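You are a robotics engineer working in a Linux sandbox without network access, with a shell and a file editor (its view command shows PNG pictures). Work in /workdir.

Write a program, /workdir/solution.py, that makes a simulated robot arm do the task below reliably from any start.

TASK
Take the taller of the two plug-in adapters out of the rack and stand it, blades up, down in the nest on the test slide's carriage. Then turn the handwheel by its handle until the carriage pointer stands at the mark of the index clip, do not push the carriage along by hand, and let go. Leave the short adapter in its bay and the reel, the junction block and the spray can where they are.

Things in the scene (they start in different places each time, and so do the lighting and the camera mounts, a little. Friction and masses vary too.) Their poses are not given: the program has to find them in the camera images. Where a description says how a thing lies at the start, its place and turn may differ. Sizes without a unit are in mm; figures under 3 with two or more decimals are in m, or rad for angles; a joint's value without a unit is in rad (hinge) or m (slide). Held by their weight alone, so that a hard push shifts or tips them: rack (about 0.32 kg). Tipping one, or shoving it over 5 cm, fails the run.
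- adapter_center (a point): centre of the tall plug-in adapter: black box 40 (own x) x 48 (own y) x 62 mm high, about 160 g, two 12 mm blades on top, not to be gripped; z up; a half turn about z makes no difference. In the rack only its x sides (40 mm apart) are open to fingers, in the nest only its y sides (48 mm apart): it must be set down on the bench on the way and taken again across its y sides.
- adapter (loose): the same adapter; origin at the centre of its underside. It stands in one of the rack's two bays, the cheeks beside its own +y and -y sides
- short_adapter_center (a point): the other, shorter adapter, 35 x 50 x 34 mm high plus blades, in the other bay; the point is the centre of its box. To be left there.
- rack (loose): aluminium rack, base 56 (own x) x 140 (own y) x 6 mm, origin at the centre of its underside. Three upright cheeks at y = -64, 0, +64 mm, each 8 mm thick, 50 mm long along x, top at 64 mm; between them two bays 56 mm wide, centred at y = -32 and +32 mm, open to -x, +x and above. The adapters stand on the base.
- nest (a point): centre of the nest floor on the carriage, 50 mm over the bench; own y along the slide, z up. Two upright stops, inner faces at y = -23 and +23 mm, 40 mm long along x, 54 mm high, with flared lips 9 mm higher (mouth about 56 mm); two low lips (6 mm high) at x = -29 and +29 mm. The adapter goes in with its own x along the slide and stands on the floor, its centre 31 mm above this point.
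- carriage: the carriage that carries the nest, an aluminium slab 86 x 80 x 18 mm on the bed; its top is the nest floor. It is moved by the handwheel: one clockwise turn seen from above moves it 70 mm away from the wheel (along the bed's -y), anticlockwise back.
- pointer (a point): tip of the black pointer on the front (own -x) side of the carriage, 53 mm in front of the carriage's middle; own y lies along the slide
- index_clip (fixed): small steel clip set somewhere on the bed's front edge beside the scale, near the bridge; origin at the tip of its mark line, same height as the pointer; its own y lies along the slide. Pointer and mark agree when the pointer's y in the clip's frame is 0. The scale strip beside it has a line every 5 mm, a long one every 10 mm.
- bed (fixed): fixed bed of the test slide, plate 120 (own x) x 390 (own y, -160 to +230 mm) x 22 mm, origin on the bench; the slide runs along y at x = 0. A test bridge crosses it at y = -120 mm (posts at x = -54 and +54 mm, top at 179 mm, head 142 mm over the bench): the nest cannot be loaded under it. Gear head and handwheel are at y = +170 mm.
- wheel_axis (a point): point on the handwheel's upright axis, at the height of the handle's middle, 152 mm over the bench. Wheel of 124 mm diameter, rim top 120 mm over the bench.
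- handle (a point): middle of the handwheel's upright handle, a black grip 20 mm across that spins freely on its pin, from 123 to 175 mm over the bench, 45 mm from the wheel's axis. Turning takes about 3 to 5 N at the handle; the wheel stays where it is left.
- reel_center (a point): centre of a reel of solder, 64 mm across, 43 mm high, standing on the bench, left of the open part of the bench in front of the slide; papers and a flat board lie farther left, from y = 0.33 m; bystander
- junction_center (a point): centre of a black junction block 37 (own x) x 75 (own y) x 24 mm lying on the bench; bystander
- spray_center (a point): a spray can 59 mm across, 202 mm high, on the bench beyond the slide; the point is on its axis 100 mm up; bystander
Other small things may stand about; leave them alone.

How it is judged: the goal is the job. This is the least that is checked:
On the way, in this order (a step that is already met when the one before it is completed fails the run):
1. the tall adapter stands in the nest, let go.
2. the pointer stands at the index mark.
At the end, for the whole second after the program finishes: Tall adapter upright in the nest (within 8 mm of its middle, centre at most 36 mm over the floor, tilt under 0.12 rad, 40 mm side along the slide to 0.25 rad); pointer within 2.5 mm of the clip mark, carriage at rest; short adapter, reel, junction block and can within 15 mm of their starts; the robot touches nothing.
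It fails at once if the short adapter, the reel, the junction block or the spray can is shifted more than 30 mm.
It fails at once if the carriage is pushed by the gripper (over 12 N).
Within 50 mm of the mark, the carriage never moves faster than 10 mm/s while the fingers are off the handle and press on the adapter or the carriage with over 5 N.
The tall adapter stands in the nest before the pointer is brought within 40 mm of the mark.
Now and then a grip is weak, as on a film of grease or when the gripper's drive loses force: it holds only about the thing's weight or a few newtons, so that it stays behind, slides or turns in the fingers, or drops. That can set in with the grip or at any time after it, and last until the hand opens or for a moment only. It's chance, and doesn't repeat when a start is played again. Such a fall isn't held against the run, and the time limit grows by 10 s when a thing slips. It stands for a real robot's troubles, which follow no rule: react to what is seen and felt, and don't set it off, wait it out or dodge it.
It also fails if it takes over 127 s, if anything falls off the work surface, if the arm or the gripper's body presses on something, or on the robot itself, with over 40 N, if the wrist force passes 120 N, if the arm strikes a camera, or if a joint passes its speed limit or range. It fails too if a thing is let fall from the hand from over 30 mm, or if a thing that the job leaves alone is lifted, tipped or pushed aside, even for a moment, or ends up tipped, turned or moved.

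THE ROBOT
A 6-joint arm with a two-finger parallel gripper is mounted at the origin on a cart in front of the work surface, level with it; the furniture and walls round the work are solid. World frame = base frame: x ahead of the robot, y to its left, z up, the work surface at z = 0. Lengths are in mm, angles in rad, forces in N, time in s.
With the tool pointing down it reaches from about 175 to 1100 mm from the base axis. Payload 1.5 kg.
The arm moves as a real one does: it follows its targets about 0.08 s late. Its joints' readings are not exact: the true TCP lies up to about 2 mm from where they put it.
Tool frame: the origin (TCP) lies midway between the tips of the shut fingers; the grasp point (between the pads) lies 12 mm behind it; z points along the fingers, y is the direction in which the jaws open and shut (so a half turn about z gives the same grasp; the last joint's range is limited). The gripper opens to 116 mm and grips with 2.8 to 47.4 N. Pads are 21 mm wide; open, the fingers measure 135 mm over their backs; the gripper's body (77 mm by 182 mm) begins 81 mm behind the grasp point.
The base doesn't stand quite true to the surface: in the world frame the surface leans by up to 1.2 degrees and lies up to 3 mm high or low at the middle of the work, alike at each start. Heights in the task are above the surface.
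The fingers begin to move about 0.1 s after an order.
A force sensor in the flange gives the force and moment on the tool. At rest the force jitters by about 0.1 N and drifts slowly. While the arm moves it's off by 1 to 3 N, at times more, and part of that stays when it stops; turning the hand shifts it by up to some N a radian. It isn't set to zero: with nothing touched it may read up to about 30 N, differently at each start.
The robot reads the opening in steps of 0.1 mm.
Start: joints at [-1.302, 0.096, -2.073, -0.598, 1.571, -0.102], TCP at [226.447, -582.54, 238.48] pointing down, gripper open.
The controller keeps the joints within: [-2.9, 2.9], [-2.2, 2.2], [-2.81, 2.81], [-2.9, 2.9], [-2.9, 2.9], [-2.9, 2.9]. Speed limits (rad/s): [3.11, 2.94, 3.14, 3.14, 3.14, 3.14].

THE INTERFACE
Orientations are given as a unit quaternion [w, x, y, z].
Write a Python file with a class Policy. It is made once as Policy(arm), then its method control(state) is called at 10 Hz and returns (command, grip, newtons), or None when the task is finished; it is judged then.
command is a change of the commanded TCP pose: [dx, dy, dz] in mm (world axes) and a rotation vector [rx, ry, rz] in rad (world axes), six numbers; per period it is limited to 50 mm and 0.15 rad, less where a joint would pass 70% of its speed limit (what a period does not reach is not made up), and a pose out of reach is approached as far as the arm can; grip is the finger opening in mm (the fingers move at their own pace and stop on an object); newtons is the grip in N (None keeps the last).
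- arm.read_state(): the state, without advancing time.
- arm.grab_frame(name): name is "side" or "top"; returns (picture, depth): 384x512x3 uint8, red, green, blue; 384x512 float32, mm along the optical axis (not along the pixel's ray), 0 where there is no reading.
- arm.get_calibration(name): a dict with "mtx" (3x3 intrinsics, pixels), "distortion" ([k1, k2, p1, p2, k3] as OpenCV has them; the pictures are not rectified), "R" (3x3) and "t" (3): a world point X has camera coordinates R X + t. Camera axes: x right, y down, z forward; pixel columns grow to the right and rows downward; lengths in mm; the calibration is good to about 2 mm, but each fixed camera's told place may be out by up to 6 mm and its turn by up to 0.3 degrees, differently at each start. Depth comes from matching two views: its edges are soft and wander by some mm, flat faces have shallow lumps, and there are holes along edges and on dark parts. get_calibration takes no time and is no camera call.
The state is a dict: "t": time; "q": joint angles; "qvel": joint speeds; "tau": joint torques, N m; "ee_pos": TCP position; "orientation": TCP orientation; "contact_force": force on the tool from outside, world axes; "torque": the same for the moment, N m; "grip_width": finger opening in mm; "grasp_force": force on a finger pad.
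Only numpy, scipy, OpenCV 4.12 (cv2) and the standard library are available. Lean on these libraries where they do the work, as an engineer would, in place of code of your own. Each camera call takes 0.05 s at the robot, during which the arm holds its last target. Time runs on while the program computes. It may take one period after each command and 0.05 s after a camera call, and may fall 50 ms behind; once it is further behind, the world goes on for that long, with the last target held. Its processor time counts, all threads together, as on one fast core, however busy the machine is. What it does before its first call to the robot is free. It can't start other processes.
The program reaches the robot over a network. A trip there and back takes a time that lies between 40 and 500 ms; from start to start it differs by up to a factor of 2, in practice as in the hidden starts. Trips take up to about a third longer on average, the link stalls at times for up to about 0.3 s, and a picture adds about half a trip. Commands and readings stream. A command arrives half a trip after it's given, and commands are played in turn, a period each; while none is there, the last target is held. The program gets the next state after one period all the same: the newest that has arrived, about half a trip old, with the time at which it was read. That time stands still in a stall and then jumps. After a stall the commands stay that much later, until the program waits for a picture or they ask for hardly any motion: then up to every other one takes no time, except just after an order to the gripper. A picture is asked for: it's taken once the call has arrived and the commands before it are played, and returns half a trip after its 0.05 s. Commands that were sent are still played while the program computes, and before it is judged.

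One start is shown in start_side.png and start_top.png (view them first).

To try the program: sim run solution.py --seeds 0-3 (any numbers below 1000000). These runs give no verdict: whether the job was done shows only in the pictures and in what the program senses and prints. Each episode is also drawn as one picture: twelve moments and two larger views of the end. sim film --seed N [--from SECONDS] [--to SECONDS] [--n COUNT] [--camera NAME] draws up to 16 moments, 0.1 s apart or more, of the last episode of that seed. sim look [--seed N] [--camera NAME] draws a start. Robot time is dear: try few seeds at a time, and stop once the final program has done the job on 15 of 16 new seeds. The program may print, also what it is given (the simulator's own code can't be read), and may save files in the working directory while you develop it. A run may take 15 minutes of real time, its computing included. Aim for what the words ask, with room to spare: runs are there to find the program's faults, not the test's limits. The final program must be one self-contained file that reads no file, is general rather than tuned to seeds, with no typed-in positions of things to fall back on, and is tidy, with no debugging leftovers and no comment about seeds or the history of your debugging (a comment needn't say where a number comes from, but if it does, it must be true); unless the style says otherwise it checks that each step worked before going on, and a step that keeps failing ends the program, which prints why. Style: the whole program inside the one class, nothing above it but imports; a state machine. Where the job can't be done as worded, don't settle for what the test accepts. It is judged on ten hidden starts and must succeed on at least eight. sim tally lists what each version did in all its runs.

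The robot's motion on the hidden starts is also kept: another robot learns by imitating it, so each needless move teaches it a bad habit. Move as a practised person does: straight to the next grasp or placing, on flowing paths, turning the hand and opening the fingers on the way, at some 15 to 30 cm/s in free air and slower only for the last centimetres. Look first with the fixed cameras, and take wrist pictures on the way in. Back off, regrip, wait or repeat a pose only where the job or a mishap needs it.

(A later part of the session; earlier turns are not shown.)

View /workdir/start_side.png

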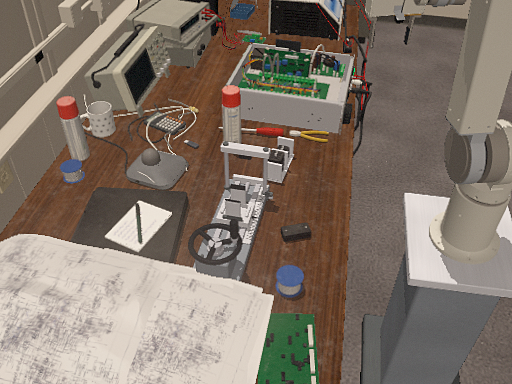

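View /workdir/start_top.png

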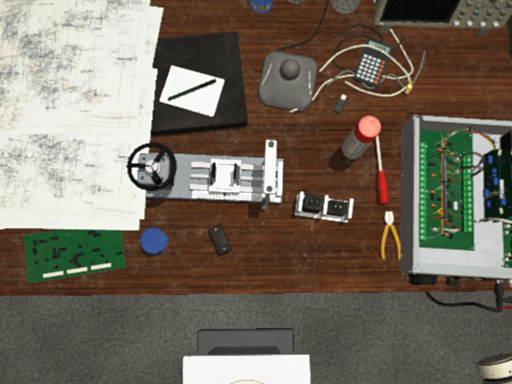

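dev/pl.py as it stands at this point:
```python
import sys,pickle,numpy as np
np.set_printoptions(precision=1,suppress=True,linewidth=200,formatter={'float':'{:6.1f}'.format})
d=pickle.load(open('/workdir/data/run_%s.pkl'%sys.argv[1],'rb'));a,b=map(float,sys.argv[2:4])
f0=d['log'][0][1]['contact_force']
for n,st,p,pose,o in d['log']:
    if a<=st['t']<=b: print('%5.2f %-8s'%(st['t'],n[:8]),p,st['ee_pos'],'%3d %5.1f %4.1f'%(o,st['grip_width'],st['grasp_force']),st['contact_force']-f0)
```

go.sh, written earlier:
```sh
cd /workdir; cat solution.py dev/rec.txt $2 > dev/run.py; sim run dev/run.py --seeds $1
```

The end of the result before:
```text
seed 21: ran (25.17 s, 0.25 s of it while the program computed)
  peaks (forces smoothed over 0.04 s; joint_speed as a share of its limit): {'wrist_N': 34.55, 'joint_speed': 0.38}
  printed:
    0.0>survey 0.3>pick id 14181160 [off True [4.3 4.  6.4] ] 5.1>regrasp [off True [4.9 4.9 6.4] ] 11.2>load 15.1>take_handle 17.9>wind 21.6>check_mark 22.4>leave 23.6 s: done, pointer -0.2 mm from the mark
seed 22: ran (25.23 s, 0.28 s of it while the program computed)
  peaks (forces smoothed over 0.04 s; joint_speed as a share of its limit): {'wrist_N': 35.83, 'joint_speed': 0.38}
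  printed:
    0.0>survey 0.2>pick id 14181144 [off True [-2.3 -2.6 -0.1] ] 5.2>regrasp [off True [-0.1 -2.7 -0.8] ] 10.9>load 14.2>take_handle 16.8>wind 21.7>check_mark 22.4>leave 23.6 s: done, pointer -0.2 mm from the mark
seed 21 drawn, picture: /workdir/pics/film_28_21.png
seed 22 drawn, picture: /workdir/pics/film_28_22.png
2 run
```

```bash
cd /workdir; python3 dev/pl.py 14181160 4.5 23 | awk 'NR%2'
```

View /workdir/pics/film_28_21.png

```text
 4.52 pick     [ 366.3 -250.9   31.4] [ 366.3 -250.1   31.4]   0  72.0  0.0 [   0.8   -0.6    0.7]
 4.72 pick     [ 366.3 -250.9   31.4] [ 366.0 -250.7   31.5]   0  63.9  0.0 [  -0.1   -0.2    0.4]
 4.88 pick     [ 366.3 -250.9   31.4] [ 365.9 -250.8   31.5]   0  43.8  0.2 [  -1.0   -0.7    0.3]
 5.11 regrasp  [ 366.3 -250.9   32.1] [ 365.9 -250.8   31.5]  37  39.9 20.0 [   0.4   -0.0    0.1]
 5.28 regrasp  [ 366.5 -251.0   45.1] [ 365.9 -250.8   31.5]  37  39.9 20.0 [   0.5   -0.2    0.3]
 5.51 regrasp  [ 366.9 -251.0   70.4] [ 365.9 -250.8   31.5]  37  39.9 20.0 [   0.1   -0.2   -1.8]
 5.68 regrasp  [ 367.3 -251.1   96.3] [ 366.5 -251.4   36.1]  37  39.9 20.0 [   0.5   -0.3   -2.3]
 5.89 regrasp  [ 371.1 -250.5  116.0] [ 366.0 -251.0   57.0]  37  39.9 20.0 [   1.1   -1.4   -2.8]
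 6.10 regrasp  [ 384.0 -248.3  119.4] [ 364.6 -249.7   83.3]  37  39.9 20.0 [  -0.1   -0.1   -1.4]
 6.31 regrasp  [ 398.8 -245.6  119.2] [ 366.0 -250.9  109.0]  37  39.9 20.0 [  -0.5   -0.6   -2.3]
 6.49 regrasp  [ 413.6 -243.0  118.5] [ 373.2 -251.7  120.3]  37  39.9 20.0 [  -0.8   -0.6   -1.8]
 6.71 regrasp  [ 428.3 -240.3  112.5] [ 389.2 -249.4  122.5]  37  39.9 20.0 [  -0.2   -0.3   -1.0]
 6.90 regrasp  [ 442.9 -237.6   94.7] [ 403.1 -246.7  121.8]  37  39.9 20.0 [  -0.2    0.9   -2.3]
 7.10 regrasp  [ 457.4 -234.9   73.4] [ 417.0 -243.4  118.8]  37  39.9 20.0 [  -1.3    0.4   -2.5]
 7.31 regrasp  [ 469.3 -232.6   51.7] [ 432.5 -241.0  106.6]  37  39.9 20.0 [   0.1    0.5   -2.2]
 7.51 regrasp  [ 472.0 -232.1   34.8] [ 446.5 -238.2   85.4]  37  39.9 20.0 [  -1.1    0.5   -1.3]
 7.71 regrasp  [ 471.9 -232.0   25.8] [ 460.5 -235.8   64.0]  37  39.9 20.0 [  -1.4    0.7   -1.2]
 7.92 regrasp  [ 471.9 -232.0   22.5] [ 467.8 -234.5   43.0]  37  39.9 20.0 [  -1.0    1.2   -1.3]
 8.07 regrasp  [ 471.9 -232.0   22.4] [ 469.5 -233.8   32.8]  37  39.9 20.0 [  -1.8    0.3   -1.7]
 8.31 regrasp  [ 471.9 -232.0   22.4] [ 471.4 -232.7   24.2]  84  39.9 20.0 [  -1.5    0.7   -1.7]
 8.50 regrasp  [ 471.9 -232.0   22.4] [ 472.4 -232.8   23.8]  84  39.9 20.0 [  -2.1    0.1    0.7]
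 8.70 regrasp  [ 471.9 -232.0   22.5] [ 472.4 -232.7   23.8]  84  46.1  0.0 [  -1.6    0.4    0.5]
 8.92 regrasp  [ 471.9 -232.0   22.7] [ 472.2 -232.6   23.3]  84  73.6  0.0 [  -1.7    0.5    0.4]
 9.11 regrasp  [ 471.9 -232.0   22.9] [ 472.2 -232.5   23.2]  84  83.8  0.0 [  -1.3    0.7    0.0]
 9.26 regrasp  [ 471.9 -232.0   23.2] [ 472.2 -232.5   23.2]  84  83.9  0.0 [  -1.5    1.5    0.7]
 9.46 regrasp  [ 471.9 -232.0   23.4] [ 472.2 -232.5   23.2]  84  84.1  0.0 [  -0.6    0.4    0.4]
 9.72 regrasp  [ 471.9 -232.0   23.6] [ 472.2 -232.5   23.2]  84  84.1  0.0 [  -0.1    0.6    0.6]
 9.83 regrasp  [ 471.9 -232.0   23.8] [ 472.2 -232.5   23.2]  84  84.1  0.0 [   0.5    0.2   -0.0]
10.06 regrasp  [ 471.9 -232.0   23.9] [ 472.2 -232.5   23.2]  84  84.1  0.0 [   0.3    0.4   -0.3]
10.31 regrasp  [ 471.9 -232.0   23.9] [ 472.2 -232.5   23.2]   0  84.1  0.0 [   0.5   -0.4    0.1]
10.51 regrasp  [ 471.9 -232.0   23.9] [ 472.2 -232.6   23.2]   0  84.1  0.0 [   0.2   -1.2   -0.2]
11.17 load     [ 471.9 -232.0   24.6] [ 471.9 -232.1   24.3]  45  47.9 20.0 [   0.2   -0.7   -1.4]
11.38 load     [ 472.1 -231.9   38.2] [ 471.9 -232.2   24.5]  45  47.9 20.0 [   0.3   -0.4   -1.4]
11.56 load     [ 473.2 -228.4   74.9] [ 471.9 -232.2   24.8]  45  47.9 20.0 [   0.5   -0.4   -1.9]
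11.78 load     [ 476.1 -215.4  123.4] [ 471.7 -232.1   34.3]  45  47.9 20.0 [   0.1   -0.3   -1.9]
11.97 load     [ 480.3 -194.3  170.6] [ 471.4 -231.1   54.1]  45  47.9 20.0 [  -0.0   -0.6   -2.9]
12.18 load     [ 485.1 -168.4  211.3] [ 473.6 -223.6  100.1]  45  47.9 20.0 [  -0.2   -0.6   -1.2]
12.36 load     [ 492.5 -124.3  222.9] [ 477.5 -207.7  145.6]  45  47.9 20.0 [   0.4   -1.0   -2.0]
12.58 load     [ 500.8  -73.5  222.1] [ 482.5 -182.1  197.2]  45  47.9 20.0 [   0.3   -1.2   -0.9]
12.73 load     [ 507.3  -31.9  202.9] [ 487.9 -158.5  221.3]  45  47.9 20.0 [   0.7   -1.2   -0.4]
12.98 load     [ 510.9   -6.4  168.1] [ 500.4  -98.8  229.3]  45  47.9 20.0 [   0.7   -1.4   -1.0]
13.16 load     [ 511.6   -0.8  150.5] [ 507.8  -56.2  227.2]  45  47.9 20.0 [   0.2   -0.6   -0.4]
13.39 load     [ 511.4   -0.8  138.5] [ 514.5  -16.4  191.9]  45  47.9 20.0 [   0.7    0.7   -1.2]
13.57 load     [ 511.2   -0.7  126.3] [ 515.0   -3.1  164.8]  45  47.9 20.0 [   0.3   -0.4   -1.7]
13.78 load     [ 511.0   -0.7  111.8] [ 513.9   -1.7  148.5]  45  47.9 20.0 [   0.2   -1.1   -1.2]
13.91 load     [ 510.8   -0.6   95.9] [ 512.6   -1.5  138.9]  45  47.9 20.0 [   0.7   -0.5   -1.3]
14.17 load     [ 510.6   -0.6   82.4] [ 511.6   -1.3  120.7]  45  47.9 20.0 [   1.3   -0.6   -0.9]
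14.38 load     [ 510.5   -0.6   74.4] [ 511.1   -1.2  104.1]  45  47.9 20.0 [   0.3   -0.5   -1.2]
14.56 load     [ 510.5   -0.6   72.6] [ 510.6   -1.1   89.7]  45  47.9 20.0 [   0.4   -0.4   -0.8]
14.77 load     [ 510.5   -0.6   72.6] [ 510.4   -1.0   78.2]  72  47.9 20.0 [   0.1   -0.7   -1.3]
14.97 load     [ 510.5   -0.6   72.6] [ 510.5   -1.0   73.5]  72  47.9 20.0 [   0.3   -0.6   -1.5]
15.19 take_han [ 510.5   -0.6   77.4] [ 510.7   -1.1   73.4]  72  47.9 20.0 [   0.2   -0.5   -1.4]
15.35 take_han [ 510.8   -0.7   98.6] [ 510.9   -1.1   73.6]  72  63.2  0.0 [   0.3   -0.4   -0.1]
15.51 take_han [ 511.2   -0.5  124.4] [ 510.9   -1.1   73.6]  72  71.6  0.0 [   0.5   -0.6    0.2]
15.79 take_han [ 507.5   14.8  142.2] [ 507.3   -0.6   85.6]  72  72.0  0.0 [   1.0    0.0   -0.2]
15.97 take_han [ 496.1   60.2  143.7] [ 506.1   -0.5  108.9]  72  72.0  0.0 [   0.0   -0.0   -1.1]
16.19 take_han [ 483.8  110.0  142.6] [ 506.6    4.4  135.0]  72  72.0  0.0 [   0.9   -0.8   -0.8]
16.39 take_han [ 478.2  148.4  142.1] [ 504.5   39.1  147.6]  72  72.0  0.0 [   1.5   -1.8    0.6]
16.58 take_han [ 478.9  168.3  142.1] [ 492.1   88.1  146.3]  72  72.0  0.0 [   0.7   -1.8   -0.6]
16.78 take_han [ 479.2  171.5  142.1] [ 480.2  133.6  145.3]  72  72.0  0.0 [   0.2   -0.8    0.3]
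16.99 take_han [ 479.2  171.5  142.1] [ 475.5  162.0  142.8]   0  72.0  0.0 [   0.5   -0.8    0.2]
17.68 take_han [ 479.2  171.5  142.1] [ 479.2  170.9  143.0]   0  27.4  0.0 [   0.2   -1.0   -0.0]
17.88 wind     [ 478.8  172.8  142.2] [ 478.7  171.4  142.8]  17  19.4 40.1 [ -27.3   -5.8   20.6]
18.08 wind     [ 479.1  189.3  142.5] [ 478.7  171.4  142.8]  17  19.4 40.1 [ -27.5   -5.8   20.4]
18.28 wind     [ 486.9  207.1  142.7] [ 478.7  171.5  142.8]  17  19.4 40.1 [ -25.1   -9.6   19.5]
18.48 wind     [ 501.7  219.7  142.7] [ 477.6  181.3  142.8]  17  19.4 40.1 [ -18.5   -5.1   17.6]
18.66 wind     [ 520.6  224.7  142.6] [ 480.7  197.5  142.9]  17  19.4 40.0 [ -11.9   -0.0    8.1]
18.85 wind     [ 539.9  221.1  142.3] [ 491.5  213.4  142.8]  17  19.4 40.0 [  -8.1    1.5    2.0]
19.07 wind     [ 555.7  209.5  142.0] [ 510.1  223.9  142.5]  17  19.4 40.0 [  -5.4    3.9   -1.4]
19.27 wind     [ 565.0  192.1  141.8] [ 529.7  225.3  142.1]  17  19.4 40.0 [  -4.2   -6.1   -0.6]
19.48 wind     [ 565.9  172.4  141.8] [ 547.4  218.1  141.8]  17  19.4 40.0 [  -4.4    0.5   -2.1]
19.68 wind     [ 558.3  154.3  141.6] [ 560.9  203.2  141.8]  17  19.3 40.0 [   8.4    8.3  -17.5]
19.89 wind     [ 543.7  141.3  141.7] [ 567.6  182.4  141.3]  17  19.4 40.1 [ -17.4    3.4    7.1]
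20.09 wind     [ 524.7  135.8  142.0] [ 563.9  163.8  141.5]  17  19.4 40.0 [  -2.2    6.3   -3.8]
20.27 wind     [ 505.2  139.0  142.2] [ 554.2  149.3  141.8]  17  19.4 40.0 [   1.4    3.7   -6.8]
20.47 wind     [ 489.0  150.2  142.4] [ 536.2  138.2  142.1]  17  19.4 40.0 [   4.0    1.9   -9.8]
20.68 wind     [ 479.3  167.4  142.4] [ 513.6  136.3  142.6]  17  19.3 40.0 [   8.0   16.8  -18.0]
20.88 wind     [ 477.9  187.2  142.2] [ 497.2  142.9  143.0]  17  19.3 40.0 [  15.2   14.4  -25.1]
21.07 wind     [ 481.9  200.6  141.9] [ 485.1  154.7  143.2]  17  19.3 40.0 [  17.1    6.1  -25.0]
21.28 wind     [ 486.4  207.9  141.7] [ 477.6  172.7  143.2]  17  19.3 40.0 [  14.4   -2.0  -15.8]
21.47 wind     [ 487.8  209.5  141.5] [ 478.0  189.3  143.0]  17  19.4 40.0 [  -1.1   -4.1   -2.0]
21.61 check_ma [ 487.8  209.5  141.5] [ 481.1  198.7  143.0]  17  19.4 40.0 [  -6.9   -2.4    1.6]
21.88 leave    [ 487.8  209.5  141.5] [ 486.6  207.9  142.9]  60  19.4 40.0 [  -7.2    0.7    3.1]
22.58 leave    [ 487.8  209.5  141.5] [ 486.8  208.2  142.9]  60  19.4 40.0 [  -7.4    0.3    2.8]
22.75 leave    [ 487.8  209.5  146.4] [ 486.8  208.2  142.9]  60  19.5 22.3 [  -6.7    0.5    2.6]
22.98 leave    [ 488.2  209.4  167.6] [ 488.9  208.7  143.9]  60  45.4  0.0 [   0.2   -0.8   -0.0]
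```

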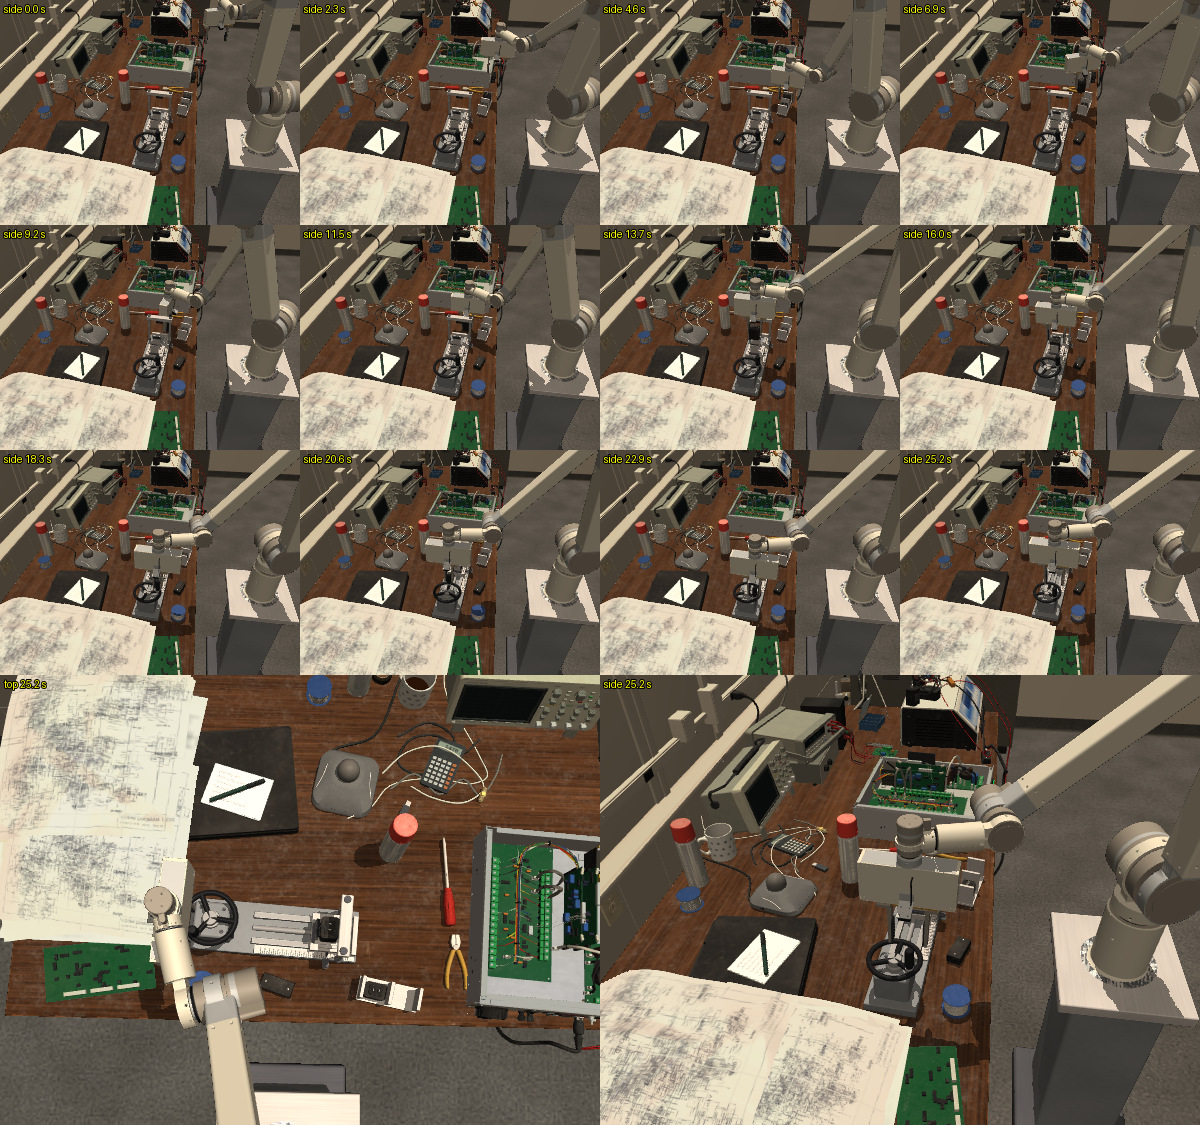

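```bash
cd /workdir; cat > dev/lay.txt <<'E'

P2=Policy
class Policy(P2):
    staged=False
    def regrasp(s):
        if s.staged: return (yield from Base.regrasp(s))
        s.staged=True
        k=MODE
        down=s.choose_spot(s.hold-1,[s.pose[3]+k[0]],0.0) if 0 else s.choose_spot(s.hold-1,[s.pose[3]+k[0]],0.61*k[1])
        down[4]=0
        yield from s.move(s.route(down+[0,0,16,0,0])+[(down,45)])
        yield from s.arrive(); yield from s.release(84)
        p=down.copy();p[3]+=k[2];p[4]=.785*k[1];p[2]=32
        yield from s.move([(p,130)]);yield from s.grip()
        q=p+[0,0,30,0,0];r=q.copy();r[4]*=-1;t=r.copy();t[2]=25
        yield from s.move([(q,100),(r,100),(t,50)],bump=60);yield from s.arrive();yield from s.release(84)
        print('laid',t.round(2))
        return 'find_adapter'
    def grasp_loose(s,v,f):
        g=Base.grasp_loose(s,v,f);print('found',f,g);return g
E
cat > dev/drop.txt <<'E'

P2=Policy
class Policy(P2):
    n={}
    def control(s,st):
        r=P2.control(s,st)
        k=s.n[s.cur]=s.n.get(s.cur,0)+1
        if r is not None and ((s.cur=='regrasp' and k<=1) or (s.cur=='wind' and k==12) or (s.cur=='load' and k==1)): s.fake=6
        if getattr(s,'fake',0)>0 and r is not None:
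            s.fake-=1;return r[0],(s.held or 50)+(40 if s.cur=='wind' else 4),r[2]
        return r
    def grasp_loose(s,v,f):
        g=Base.grasp_loose(s,v,f);print('found',f,g);return g
E
bash dev/go.sh 23 dev/drop.txt; (cat dev/lay.txt; echo "MODE=(0.6,1,0)") > dev/tmp.txt; bash dev/go.sh 24 dev/tmp.txt;  (cat dev/lay.txt; echo "MODE=(1.2,-1,-1.571)") > dev/tmp.txt; bash dev/go.sh 25 dev/tmp.txt
```

```text
seed 23: ran (47.08 s, 0.31 s of it while the program computed)
  peaks (forces smoothed over 0.04 s; joint_speed as a share of its limit): {'wrist_N': 59.6, 'joint_speed': 0.38}
  printed:
    0.0>survey 0.3>pick id 14227475 [off True [ 0.3 -3.3  7.2] ] 5.2>regrasp 6.4 s: the adapter did not reach the bench
    6.4>find_adapter found namespace(pose=array([ 385.79621923, -209.69556459,    3.14159265]), top=np.float32(68.97875)) namespace(pose=array([ 385.85886176, -206.59964434,   42.        ,   -1.59102746,
              0.        ]), opening=72.0, floor=6.0)
    8.9>pick [off True [ 0.5 -2.7  3.1] ] 12.4>regrasp [off True [ 1.  -2.5  6. ] ] 18.7>load 19.9 s: the adapter did not reach the nest's floor
    19.9>find_adapter found namespace(pose=array([ 4.23673060e+02, -1.11561494e+02,  2.14060677e-01]), top=np.float32(62.974472)) namespace(pose=array([ 423.67306013, -111.56149435,   36.        ,   -1.35673565,
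              0.        ]), opening=72.0, floor=0.0, end_lean=0.0, end_height=28.0)
    22.2>pick [off True [ 0.8 -3.8  6.6] ] 25.5>load 29.3>take_handle 31.9>wind 33.5 s: the handle was not held
    33.5>find_handle 36.2>take_handle 38.6>wind 42.2>check_mark 43.0 s: the pointer is off the mark
    43.0>wind 43.4>check_mark 44.2>leave 45.4 s: done, pointer -0.2 mm from the mark
seed 23 drawn, picture: /workdir/pics/film_29_23.png
1 run
seed 24: ran (51.08 s, 0.25 s of it while the program computed)
  peaks (forces smoothed over 0.04 s; joint_speed as a share of its limit): {'wrist_N': 10.2, 'joint_speed': 0.7}
  printed:
    0.0>survey 0.3>pick id 14267714 [off True [-4.7  8.2 -0.3] ] 5.2>regrasp laid [ 392.   -112.     25.     -0.86   -0.78]
    13.1>find_adapter found namespace(pose=array([ 395.3955257 , -114.83754178,    2.27942261]), top=np.float32(46.914864)) namespace(pose=array([ 395.3955257 , -114.83754178,   27.45743179,   -0.86217004,
             -0.78539816]), opening=72.0, floor=None, end_lean=np.float64(0.7853981633974483), end_height=30.0)
    15.6>pick [off True [-4.5  6.5 -3.7] ] 19.1>put_down 22.6 s: the adapter had to be put down afresh
    22.6>find_adapter found namespace(pose=array([ 399.44511933, -117.24615265,    2.35619449]), top=np.float32(58.940895)) namespace(pose=array([ 399.44511933, -117.24615265,   36.        ,    0.78539816,
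              0.        ]), opening=72.0, floor=0.0, end_lean=0.0, end_height=28.0)
    25.2>pick [off True [0.7 2.  4. ] ] 29.8>load 33.3>take_handle 36.0 s: the fingers did not close on the handle
    36.0>find_handle 38.4>take_handle 40.5 s: the fingers did not close on the handle
    40.5>find_handle 42.8>take_handle 44.9 s: the fingers did not close on the handle
    44.9>find_handle 47.2>take_handle 49.5 s: stopped: the fingers did not close on the handle
seed 24 drawn, picture: /workdir/pics/film_30_24.png
1 run
seed 25: stopped at 11.90 s: the arm or the gripper's body pressed on something with over 40 N (gripper body/arm wrist3 on bed_c9) (11.9 s, 0.2 s of it while the program computed)
  peaks (forces smoothed over 0.04 s; joint_speed as a share of its limit): {'wrist_N': 45.38, 'joint_speed': 0.41}
  printed:
    0.0>survey 0.4>pick id 14317891 [off True [-2.3 -1.2 -0.9] ] 5.4>regrasp 
seed 25 drawn, picture: /workdir/pics/film_31_25.png
1 run
```

```bash
cd /workdir; python3 dev/pl.py 14267714 13 37 | awk 'NR%3==0'; python3 - <<'E'
import pickle,numpy as np
np.set_printoptions(precision=2,suppress=True,linewidth=200)
d=pickle.load(open('/workdir/data/run_14267714.pkl','rb'))
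for n,st,p,pose,o in d['log'][::5]:
    if 8<st['t']<30: print('%.1f'%st['t'],n,pose,st['q'],abs(st['qvel']).max().round(2))
E
python3 dev/pl.py 14227475 31.5 36
```

View /workdir/pics/film_30_24.png

```text
13.22 find_ada [ 391.4 -113.9   22.7] [ 394.8 -115.9   21.8]  84  45.3  0.0 [   0.5   -1.7    0.7]
13.56 find_ada [ 391.8 -113.9   47.9] [ 393.7 -115.2   21.4]  84  83.0  0.0 [   0.8   -1.9    0.7]
13.87 find_ada [ 393.3 -125.8   84.4] [ 392.2 -114.3   26.7]  84  84.1  0.0 [   1.0   -2.3    0.1]
14.13 find_ada [ 397.5 -182.1  112.2] [ 391.6 -114.0   60.6]  84  84.1  0.0 [   0.2   -2.1    0.1]
14.44 find_ada [ 401.2 -243.8  139.9] [ 402.0 -148.9   98.6]  84  84.1  0.0 [   0.4   -0.9    0.7]
14.78 find_ada [ 402.8 -281.9  157.4] [ 404.2 -216.3  129.3]  84  84.1  0.0 [  -0.1    0.2   -0.2]
15.07 find_ada [ 402.8 -282.8  157.8] [ 406.5 -271.1  154.4]  84  84.1  0.0 [  -0.4    0.9    0.3]
15.78 pick     [ 402.4 -261.1  149.5] [ 405.4 -284.1  157.9]  72  84.1  0.0 [   0.2    1.0    0.3]
16.03 pick     [ 400.5 -201.3  127.1] [ 405.6 -283.2  157.1]  72  77.8  0.0 [   0.3    0.1    0.8]
16.38 pick     [ 397.5 -142.0  105.4] [ 397.8 -232.4  133.6]  72  72.0  0.0 [  -0.1    0.1    1.0]
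16.70 pick     [ 396.1 -116.9   96.3] [ 395.5 -169.5  110.9]  72  72.0  0.0 [  -0.1   -0.8    1.4]
17.39 pick     [ 396.0 -116.7   91.5] [ 396.8 -118.5   94.3]  72  72.0  0.0 [   0.5   -2.2    0.0]
17.73 pick     [ 395.3 -115.6   57.4] [ 397.9 -118.0   94.8]  72  72.0  0.0 [   0.4   -1.8    0.0]
18.05 pick     [ 394.8 -115.0   29.9] [ 402.0 -120.0   75.1]  72  72.0  0.0 [   1.0   -1.5    1.4]
18.28 pick     [ 394.7 -115.0   27.7] [ 397.4 -116.6   43.0]   0  72.0  0.0 [   1.3   -1.3   -0.2]
18.64 pick     [ 394.7 -115.0   27.7] [ 397.1 -116.4   26.9]   0  72.0  0.0 [   1.3   -1.2    0.7]
18.94 pick     [ 394.7 -115.0   27.7] [ 397.1 -116.4   26.9]   0  44.9  0.0 [   1.4   -1.3    1.1]
19.24 put_down [ 394.8 -115.0   32.5] [ 397.1 -116.3   26.9]  37  39.9 19.9 [   1.0   -1.9    0.4]
19.54 put_down [ 395.4 -115.1   65.4] [ 397.1 -116.3   26.9]  37  39.9 20.0 [   2.1   -2.4    4.2]
19.84 put_down [ 396.6 -116.5   74.6] [ 394.4 -114.6   45.1]  37  39.9 19.9 [  -0.1   -1.9   -2.6]
20.13 put_down [ 398.4 -118.9   71.3] [ 403.0 -119.9   76.4]  37  39.9 19.9 [   1.6   -2.0   -1.5]
20.43 put_down [ 400.4 -121.5   69.7] [ 402.0 -120.0   74.7]  37  39.9 19.9 [   0.0   -1.4   -2.1]
20.68 put_down [ 402.2 -123.9   69.5] [ 404.6 -122.5   74.1]  37  39.9 19.9 [  -0.5   -0.6   -1.5]
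21.01 put_down [ 403.0 -125.1   65.0] [ 407.6 -125.0   73.9]  37  39.9 19.9 [  -0.1   -0.4   -2.4]
21.32 put_down [ 402.8 -125.1   51.8] [ 404.5 -125.1   68.3]  37  39.9 19.9 [  -0.6    0.5   -4.2]
21.63 put_down [ 402.6 -125.0   38.3] [ 407.1 -126.5   68.5]  37  39.9 19.9 [  -0.6   -0.3   -2.7]
21.93 put_down [ 402.4 -125.0   30.2] [ 406.5 -126.5   51.7]  37  39.9 19.9 [  -1.1   -0.4   -2.7]
22.20 put_down [ 402.4 -125.0   30.1] [ 406.0 -126.5   38.0]  37  39.9 19.9 [  -0.5    0.4   -2.7]
22.53 put_down [ 402.4 -125.0   30.1] [ 406.1 -127.0   30.6]  84  39.9 20.0 [  -2.5    1.7    8.2]
22.82 find_ada [ 402.4 -125.0   30.8] [ 406.1 -127.0   30.4]  84  44.3  0.0 [  -0.9    0.4   -1.3]
23.11 find_ada [ 402.9 -125.1   56.1] [ 406.0 -126.8   29.2]  84  80.4  0.0 [  -0.3    0.1   -0.9]
23.43 find_ada [ 403.2 -136.6   92.3] [ 407.3 -126.9   30.4]  84  83.9  0.0 [  -0.3   -0.2   -2.0]
23.69 find_ada [ 402.3 -189.9  118.5] [ 408.4 -127.1   60.3]  84  84.1  0.0 [   0.2   -0.2   -1.7]
24.05 find_ada [ 402.2 -246.0  144.5] [ 408.4 -151.6   95.9]  84  84.1  0.0 [  -0.5    1.9   -0.6]
24.33 find_ada [ 402.8 -279.8  160.8] [ 405.7 -197.1  117.0]  84  84.1  0.0 [   0.9    0.4   -0.8]
24.65 find_ada [ 402.8 -280.6  161.2] [ 408.1 -255.2  146.1]  84  84.1  0.0 [   0.4    0.1    0.8]
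25.38 pick     [ 403.0 -271.7  158.0] [ 407.4 -272.6  153.6]  72  84.1  0.0 [   0.5    0.9   -0.4]
25.68 pick     [ 403.4 -247.2  149.1] [ 407.3 -272.6  153.3]  72  73.0  0.0 [  -0.3    0.4    0.5]
25.98 pick     [ 403.9 -222.1  140.0] [ 409.1 -254.9  146.1]  72  72.0  0.0 [   0.3   -0.7   -0.4]
26.25 pick     [ 404.3 -197.1  131.0] [ 409.5 -232.2  137.5]  72  72.0  0.0 [  -1.3   -1.5   -0.1]
26.56 pick     [ 404.8 -172.0  121.9] [ 410.2 -208.5  129.1]  72  72.0  0.0 [   0.4   -1.8    0.4]
26.88 pick     [ 405.2 -146.9  112.8] [ 411.6 -181.5  121.0]  72  72.0  0.0 [   1.4   -2.5    1.1]
27.18 pick     [ 405.6 -126.2  105.3] [ 413.0 -156.4  113.1]  72  72.0  0.0 [   1.8   -2.5   -0.1]
27.48 pick     [ 405.6 -123.9  103.8] [ 413.9 -131.8  104.2]  72  72.0  0.0 [   2.3   -3.0    0.3]
28.32 pick     [ 403.2 -122.2   78.7] [ 410.9 -117.1   97.6]  72  72.0  0.0 [   3.4   -2.7   -0.0]
28.60 pick     [ 399.8 -119.8   41.1] [ 410.8 -116.6   86.9]  72  72.0  0.0 [   3.9   -3.0    1.0]
28.90 pick     [ 399.0 -119.3   25.1] [ 405.9 -113.5   48.2]  72  72.0  0.0 [   2.6   -1.9    0.2]
29.12 pick     [ 399.0 -119.3   25.0] [ 403.7 -112.1   26.4]   0  72.0  0.0 [   3.1   -2.6    0.1]
29.52 pick     [ 399.0 -119.3   25.0] [ 403.1 -111.8   17.1]   0  69.2  0.2 [   3.6   -2.7   -0.2]
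29.80 load     [ 399.0 -119.3   25.8] [ 403.1 -111.8   17.1]  46  48.2 19.8 [   3.0   -2.4    0.8]
30.12 load     [ 406.5 -116.9   53.3] [ 403.1 -111.8   17.1]  46  47.9  8.7 [   2.9   -2.5   -0.1]
30.41 load     [ 456.3  -99.5  100.4] [ 403.7 -111.8   25.0]  46  47.9 20.0 [   2.7   -3.0   -2.9]
30.73 load     [ 526.2  -74.9  122.5] [ 429.0 -101.5   70.5]  46  47.9 20.0 [   1.6   -2.5   -3.4]
31.02 load     [ 597.4  -49.7  142.0] [ 493.3  -80.7  108.7]  46  47.9 20.0 [   4.5   -2.7   -2.0]
31.32 load     [ 654.8  -29.3  154.2] [ 563.7  -55.2  127.3]  46  47.9 20.0 [   3.8   -2.7   -2.3]
31.58 load     [ 659.7  -27.4  139.0] [ 626.6  -33.1  144.8]  46  47.9 20.0 [   5.0   -0.4   -2.9]
31.93 load     [ 659.4  -27.4  120.5] [ 663.2  -19.9  142.2]  46  47.9 20.0 [   4.4   -0.8   -2.8]
32.17 load     [ 659.0  -27.3   97.6] [ 667.0  -20.4  128.8]  46  47.9 20.0 [   5.2   -1.1   -1.4]
32.46 load     [ 658.6  -27.3   77.2] [ 664.7  -20.1  107.4]  46  47.9 20.0 [   4.4   -0.9   -1.6]
32.77 load     [ 658.5  -27.3   69.3] [ 663.9  -20.1   82.0]  46  47.9 20.0 [   4.5   -1.8   -1.6]
33.10 load     [ 658.5  -27.3   69.1] [ 663.5  -20.1   64.6]  72  47.9 20.0 [   4.8   -1.8   -1.8]
33.39 take_han [ 658.6  -27.3   74.0] [ 663.7  -20.1   62.2]  72  47.9 20.0 [   4.6   -1.7   -1.8]
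33.73 take_han [ 659.2  -27.4  108.1] [ 663.7  -20.1   62.2]  72  71.9  0.0 [   4.9   -1.4    0.5]
34.02 take_han [ 654.0  -12.4  138.6] [ 661.2  -19.7   77.0]  72  72.0  0.0 [   4.6   -1.5   -0.4]
34.32 take_han [ 628.8   54.4  139.2] [ 663.3  -20.0  119.5]  72  72.0  0.0 [   5.9   -2.3   -0.2]
34.62 take_han [ 618.2  100.4  138.7] [ 650.1   26.0  136.7]  72  72.0  0.0 [   3.4   -2.1    0.1]
34.91 take_han [ 617.3  108.5  138.7] [ 626.7   87.9  132.7]  72  72.0  0.0 [   3.7   -0.4   -0.3]
35.22 take_han [ 617.3  108.5  138.7] [ 622.7  114.9  133.0]   0  72.0  0.0 [   4.6   -1.1   -0.5]
35.94 take_han [ 617.3  108.5  138.7] [ 622.8  115.7  132.3]   0  15.0 33.0 [   1.6   -2.7    4.8]
36.24 find_han [ 617.3  108.5  138.7] [ 622.8  115.7  132.3]  72  15.0 33.0 [   2.0   -2.8    4.6]
36.53 find_han [ 617.6  108.5  152.5] [ 622.5  115.7  131.2]  72  32.3  0.0 [   4.9   -1.2    0.1]
36.85 find_han [ 620.7  101.0  186.7] [ 621.8  115.6  131.3]  72  70.3  0.0 [   5.3   -1.2   -0.6]
8.5 regrasp [ 392.   -112.     33.17   -0.86    0.48] [-0.44  0.24 -2.64 -1.32  1.56  0.42] 0.68
9.0 regrasp [ 392.   -112.     32.     -0.86    0.79] [-0.31  0.71 -2.72 -2.28  1.31  0.49] 2.18
9.4 regrasp [ 392.   -112.     32.     -0.86    0.79] [-0.23  1.02 -2.66 -2.71  1.16  0.49] 0.03
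10.0 regrasp [ 392.   -112.     32.59   -0.86    0.78] [-0.23  1.01 -2.65 -2.71  1.16  0.49] 0.0
10.5 regrasp [ 392.   -112.     61.41   -0.86    0.66] [-0.23  1.   -2.65 -2.71  1.16  0.49] 0.12
11.0 regrasp [ 392.   -112.     62.     -0.86    0.07] [-0.28  0.66 -2.73 -2.29  1.27  0.49] 2.15
11.5 regrasp [ 392.   -112.     62.     -0.86   -0.53] [-0.44  0.13 -2.64 -1.21  1.55  0.41] 2.0
12.0 regrasp [ 392.   -112.     47.42   -0.86   -0.78] [-0.54  0.2  -2.31 -0.38  1.73  0.27] 1.32
12.4 regrasp [ 392.   -112.     25.83   -0.86   -0.78] [-0.56  0.33 -2.2  -0.19  1.77  0.22] 0.15
13.0 regrasp [ 392.   -112.     25.     -0.86   -0.79] [-0.56  0.38 -2.2  -0.24  1.77  0.22] 0.02
13.4 find_adapter [ 392.   -112.     38.77   -0.86   -0.78] [-0.56  0.38 -2.2  -0.24  1.77  0.22] 0.0
14.0 find_adapter [ 392.59 -139.55   98.34   -0.96   -0.65] [-0.56  0.34 -2.2  -0.2   1.77  0.22] 0.3
14.4 find_adapter [ 394.67 -237.26  146.78   -1.33   -0.18] [-0.62  0.16 -2.24 -0.23  1.77  0.3 ] 0.77
14.9 find_adapter [ 395.46 -274.2   165.     -1.46    0.  ] [-0.72 -0.02 -2.39 -0.64  1.66  0.59] 0.83
15.9 pick [ 395.45 -235.54  149.1    -1.32   -0.19] [-0.73 -0.03 -2.42 -0.81  1.55  0.73] 0.01
16.4 pick [ 395.41 -139.52  109.61   -0.96   -0.66] [-0.72 -0.01 -2.38 -0.59  1.68  0.55] 0.92
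16.9 pick [ 395.57 -116.54   95.32   -0.86   -0.79] [-0.6   0.19 -2.21 -0.13  1.77  0.25] 0.58
17.8 pick [ 395.42 -115.07   45.04   -0.86   -0.79] [-0.56  0.24 -2.17 -0.07  1.77  0.22] 0.19
18.3 pick [ 395.4  -114.84   27.46   -0.86   -0.79] [-0.56  0.34 -2.19 -0.19  1.77  0.22] 0.25
18.8 pick [ 395.4  -114.84   27.46   -0.86   -0.79] [-0.56  0.37 -2.19 -0.23  1.77  0.22] 0.0
19.3 put_down [ 395.4  -114.84   41.22   -0.86   -0.79] [-0.56  0.37 -2.19 -0.23  1.77  0.22] 0.0
19.8 put_down [ 394.84 -114.37   76.23   -0.86   -0.53] [-0.56  0.33 -2.19 -0.18  1.77  0.22] 0.29
20.3 put_down [ 393.54 -113.29   73.38   -0.86    0.07] [-0.53  0.13 -2.35 -0.45  1.71  0.3 ] 1.43
20.8 put_down [ 392.26 -112.22   70.26   -0.86    0.66] [-0.41  0.12 -2.67 -1.36  1.5   0.45] 2.15
21.3 put_down [ 392.   -112.     51.71   -0.86    0.79] [-0.25  0.69 -2.73 -2.39  1.21  0.5 ] 1.71
21.8 put_down [ 392.   -112.     31.31   -0.86    0.79] [-0.22  0.88 -2.69 -2.62  1.15  0.5 ] 0.22
22.3 put_down [ 392.   -112.     30.     -0.86    0.79] [-0.22  0.97 -2.66 -2.68  1.15  0.5 ] 0.18
22.8 find_adapter [ 392.   -112.     30.77   -0.86    0.79] [-0.22  1.   -2.65 -2.7   1.15  0.5 ] 0.01
23.3 find_adapter [ 392.06 -114.7    81.46   -0.87    0.77] [-0.22  1.   -2.65 -2.69  1.15  0.5 ] 0.08
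23.8 find_adapter [ 393.92 -197.97  129.87   -1.18    0.37] [-0.23  0.76 -2.72 -2.5   1.16  0.5 ] 1.15
24.3 find_adapter [ 395.58 -272.9   164.63   -1.46    0.  ] [-0.47  0.09 -2.67 -1.47  1.34  0.63] 2.09
25.3 pick [ 395.68 -270.6   163.87   -1.42    0.  ] [-0.72 -0.03 -2.43 -0.83  1.57  0.71] 0.01
25.8 pick [ 396.63 -231.98  149.8    -0.86    0.  ] [-0.72 -0.03 -2.43 -0.83  1.57  0.61] 0.79
26.2 pick [ 397.65 -190.25  134.6    -0.26    0.  ] [-0.65 -0.03 -2.48 -0.86  1.58  0.12] 0.9
26.8 pick [ 398.68 -148.52  119.39    0.34    0.  ] [-0.58 -0.03 -2.52 -0.89  1.58 -0.41] 1.04
27.3 pick [ 399.44 -117.49  108.09    0.78    0.  ] [-0.5  -0.03 -2.55 -0.93  1.58 -0.92] 1.02
28.3 pick [ 402.68 -120.03   89.77    0.79    0.  ] [-0.43 -0.01 -2.58 -0.97  1.57 -1.25] 0.02
28.8 pick [ 399.45 -117.25   37.74    0.79    0.  ] [-0.43  0.12 -2.6  -1.13  1.57 -1.25] 0.51
29.3 pick [ 399.45 -117.25   36.      0.79    0.  ] [-0.43  0.28 -2.61 -1.28  1.57 -1.25] 0.06
29.8 load [ 399.45 -117.25   36.77    0.79    0.  ] [-0.43  0.28 -2.61 -1.29  1.57 -1.25] 0.0
31.70 take_han [ 554.7  179.0  142.7] [ 554.9  178.2  143.5]   0  29.6  0.0 [   0.2   -1.5   -0.2]
31.77 take_han [ 554.7  179.0  142.7] [ 554.8  178.2  143.5]   0  19.9  2.1 [  -4.2   -2.8    2.0]
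31.90 wind     [ 553.4  178.6  142.7] [ 554.9  178.3  143.5]  17  19.4 40.0 [   0.1   -1.3   -0.5]
32.00 wind     [ 546.8  177.2  142.9] [ 554.9  178.3  143.5]  17  19.4 40.0 [   0.3   -1.5   -0.2]
32.09 wind     [ 537.1  176.6  143.0] [ 554.9  178.3  143.5]  17  19.4 40.0 [   0.4   -1.5   -0.5]
32.17 wind     [ 527.3  178.2  143.2] [ 554.9  178.3  143.5]  17  19.4 40.0 [   0.1   -1.4   -0.1]
32.23 wind     [ 518.1  181.9  143.3] [ 554.9  178.3  143.5]  17  19.4 40.0 [  -0.1   -1.2   -0.5]
32.41 wind     [ 510.0  187.5  143.5] [ 554.9  178.3  143.5]  17  19.4 40.0 [   0.6   -1.3   -1.3]
32.51 wind     [ 503.3  194.8  143.6] [ 551.1  177.2  143.6]  17  19.3 40.0 [   5.7   -5.3   -1.9]
32.61 wind     [ 498.4  203.3  143.7] [ 541.4  175.4  143.8]  17  19.4 40.0 [   5.0   -9.4   -1.2]
32.71 wind     [ 495.5  212.7  143.8] [ 530.8  175.9  143.9]  17  19.4 40.0 [   2.7  -11.5    1.6]
32.81 wind     [ 494.7  222.5  143.9] [ 521.2  178.6  144.0]  17  19.4 40.0 [  -1.5  -16.6    5.5]
32.91 wind     [ 496.1  232.2  144.0] [ 512.7  183.4  144.1]  17  19.4 40.0 [  -7.4  -21.1   12.3]
33.02 wind     [ 499.6  241.3  144.1] [ 504.9  190.6  144.1]  17  19.4 40.1 [ -19.7  -25.3   25.1]
33.12 wind     [ 504.9  249.3  144.2] [ 499.2  199.2  144.1]  17  19.4 40.2 [ -34.8  -25.9   37.3]
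33.22 wind     [ 511.9  256.1  144.3] [ 494.6  210.9  144.2]  17  19.4 40.1 [ -26.8  -11.3   32.0]
33.28 wind     [ 520.5  261.1  144.2] [ 493.0  217.8  144.6]  17  19.3 40.0 [   3.8   -5.5   -3.2]
33.41 wind     [ 529.9  264.2  144.1] [ 494.2  229.7  144.6]  17  19.4 40.0 [  -2.2   -5.2    2.0]
33.51 find_han [ 529.9  264.2  144.1] [ 497.5  240.0  144.5]  72  24.8  2.6 [  -4.6   -3.4    3.8]
33.60 find_han [ 529.9  264.2  144.1] [ 502.3  248.0  144.4]  72  35.7  2.2 [  -4.0   -0.8    2.2]
33.72 find_han [ 529.9  264.2  144.1] [ 511.7  256.3  145.2]  72  50.8  0.0 [  -0.2   -0.4    0.1]
33.80 find_han [ 529.9  264.2  144.8] [ 519.7  260.7  145.5]  72  57.8  0.0 [  -0.8   -1.2   -0.3]
33.87 find_han [ 530.0  264.1  148.9] [ 526.1  263.2  145.4]  72  59.0  0.0 [  -0.1   -1.5   -0.2]
33.97 find_han [ 530.1  264.1  157.8] [ 531.6  265.2  145.2]  72  57.8  0.0 [   0.7   -1.2   -0.0]
34.09 find_han [ 530.3  264.1  170.1] [ 531.5  265.1  145.0]  72  58.6  0.0 [  -0.1   -1.1    0.1]
34.20 find_han [ 530.7  263.1  182.5] [ 531.4  265.1  145.0]  72  69.5  0.0 [   0.0   -1.2    0.3]
34.29 find_han [ 532.2  256.4  192.1] [ 531.0  264.9  144.9]  72  71.6  0.0 [   0.1   -1.3   -0.2]
34.42 find_han [ 535.5  240.3  196.8] [ 529.2  264.3  148.2]  72  72.0  0.0 [   0.7   -1.3   -0.6]
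34.47 find_han [ 540.1  216.9  197.7] [ 527.9  263.8  151.2]  72  72.0  0.0 [   0.9   -1.5   -0.9]
34.61 find_han [ 545.1  191.4  197.6] [ 526.5  263.2  166.9]  72  72.0  0.0 [   0.1   -1.3   -0.9]
34.70 find_han [ 550.2  165.9  197.5] [ 528.4  263.5  180.8]  72  72.0  0.0 [  -0.3   -0.2   -0.3]
34.81 find_han [ 555.2  140.4  197.3] [ 531.6  257.6  193.5]  72  72.0  0.0 [  -0.4    0.9    0.8]
34.91 find_han [ 560.3  115.0  196.8] [ 537.0  242.4  200.4]  72  72.0  0.0 [  -0.3   -0.5   -0.0]
35.00 find_han [ 565.0   90.9  196.0] [ 544.4  221.9  204.4]  72  72.0  0.0 [   1.2    0.1   -0.6]
35.08 find_han [ 568.5   73.1  195.3] [ 548.8  200.2  204.4]  72  72.0  0.0 [   0.8   -1.2   -0.1]
35.18 find_han [ 570.2   64.9  195.0] [ 553.3  173.7  203.3]  72  72.0  0.0 [   0.6   -0.8    1.1]
35.29 find_han [ 570.5   63.3  194.9] [ 558.5  145.6  202.8]  72  72.0  0.0 [   0.4   -0.9    0.1]
35.34 find_han [ 570.5   63.3  194.9] [ 561.0  132.7  202.6]  72  72.0  0.0 [   0.5   -0.4   -0.3]
35.48 find_han [ 570.5   63.3  194.9] [ 567.5   97.2  202.1]  72  72.0  0.0 [  -0.3   -0.9    0.1]
35.58 find_han [ 570.5   63.3  194.9] [ 570.6   76.8  202.1]  72  72.0  0.0 [   0.0   -0.4    0.1]
35.71 take_han [ 569.9   64.6  194.4] [ 572.1   63.8  201.2]  72  72.0  0.0 [   0.4   -1.5   -0.2]
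```

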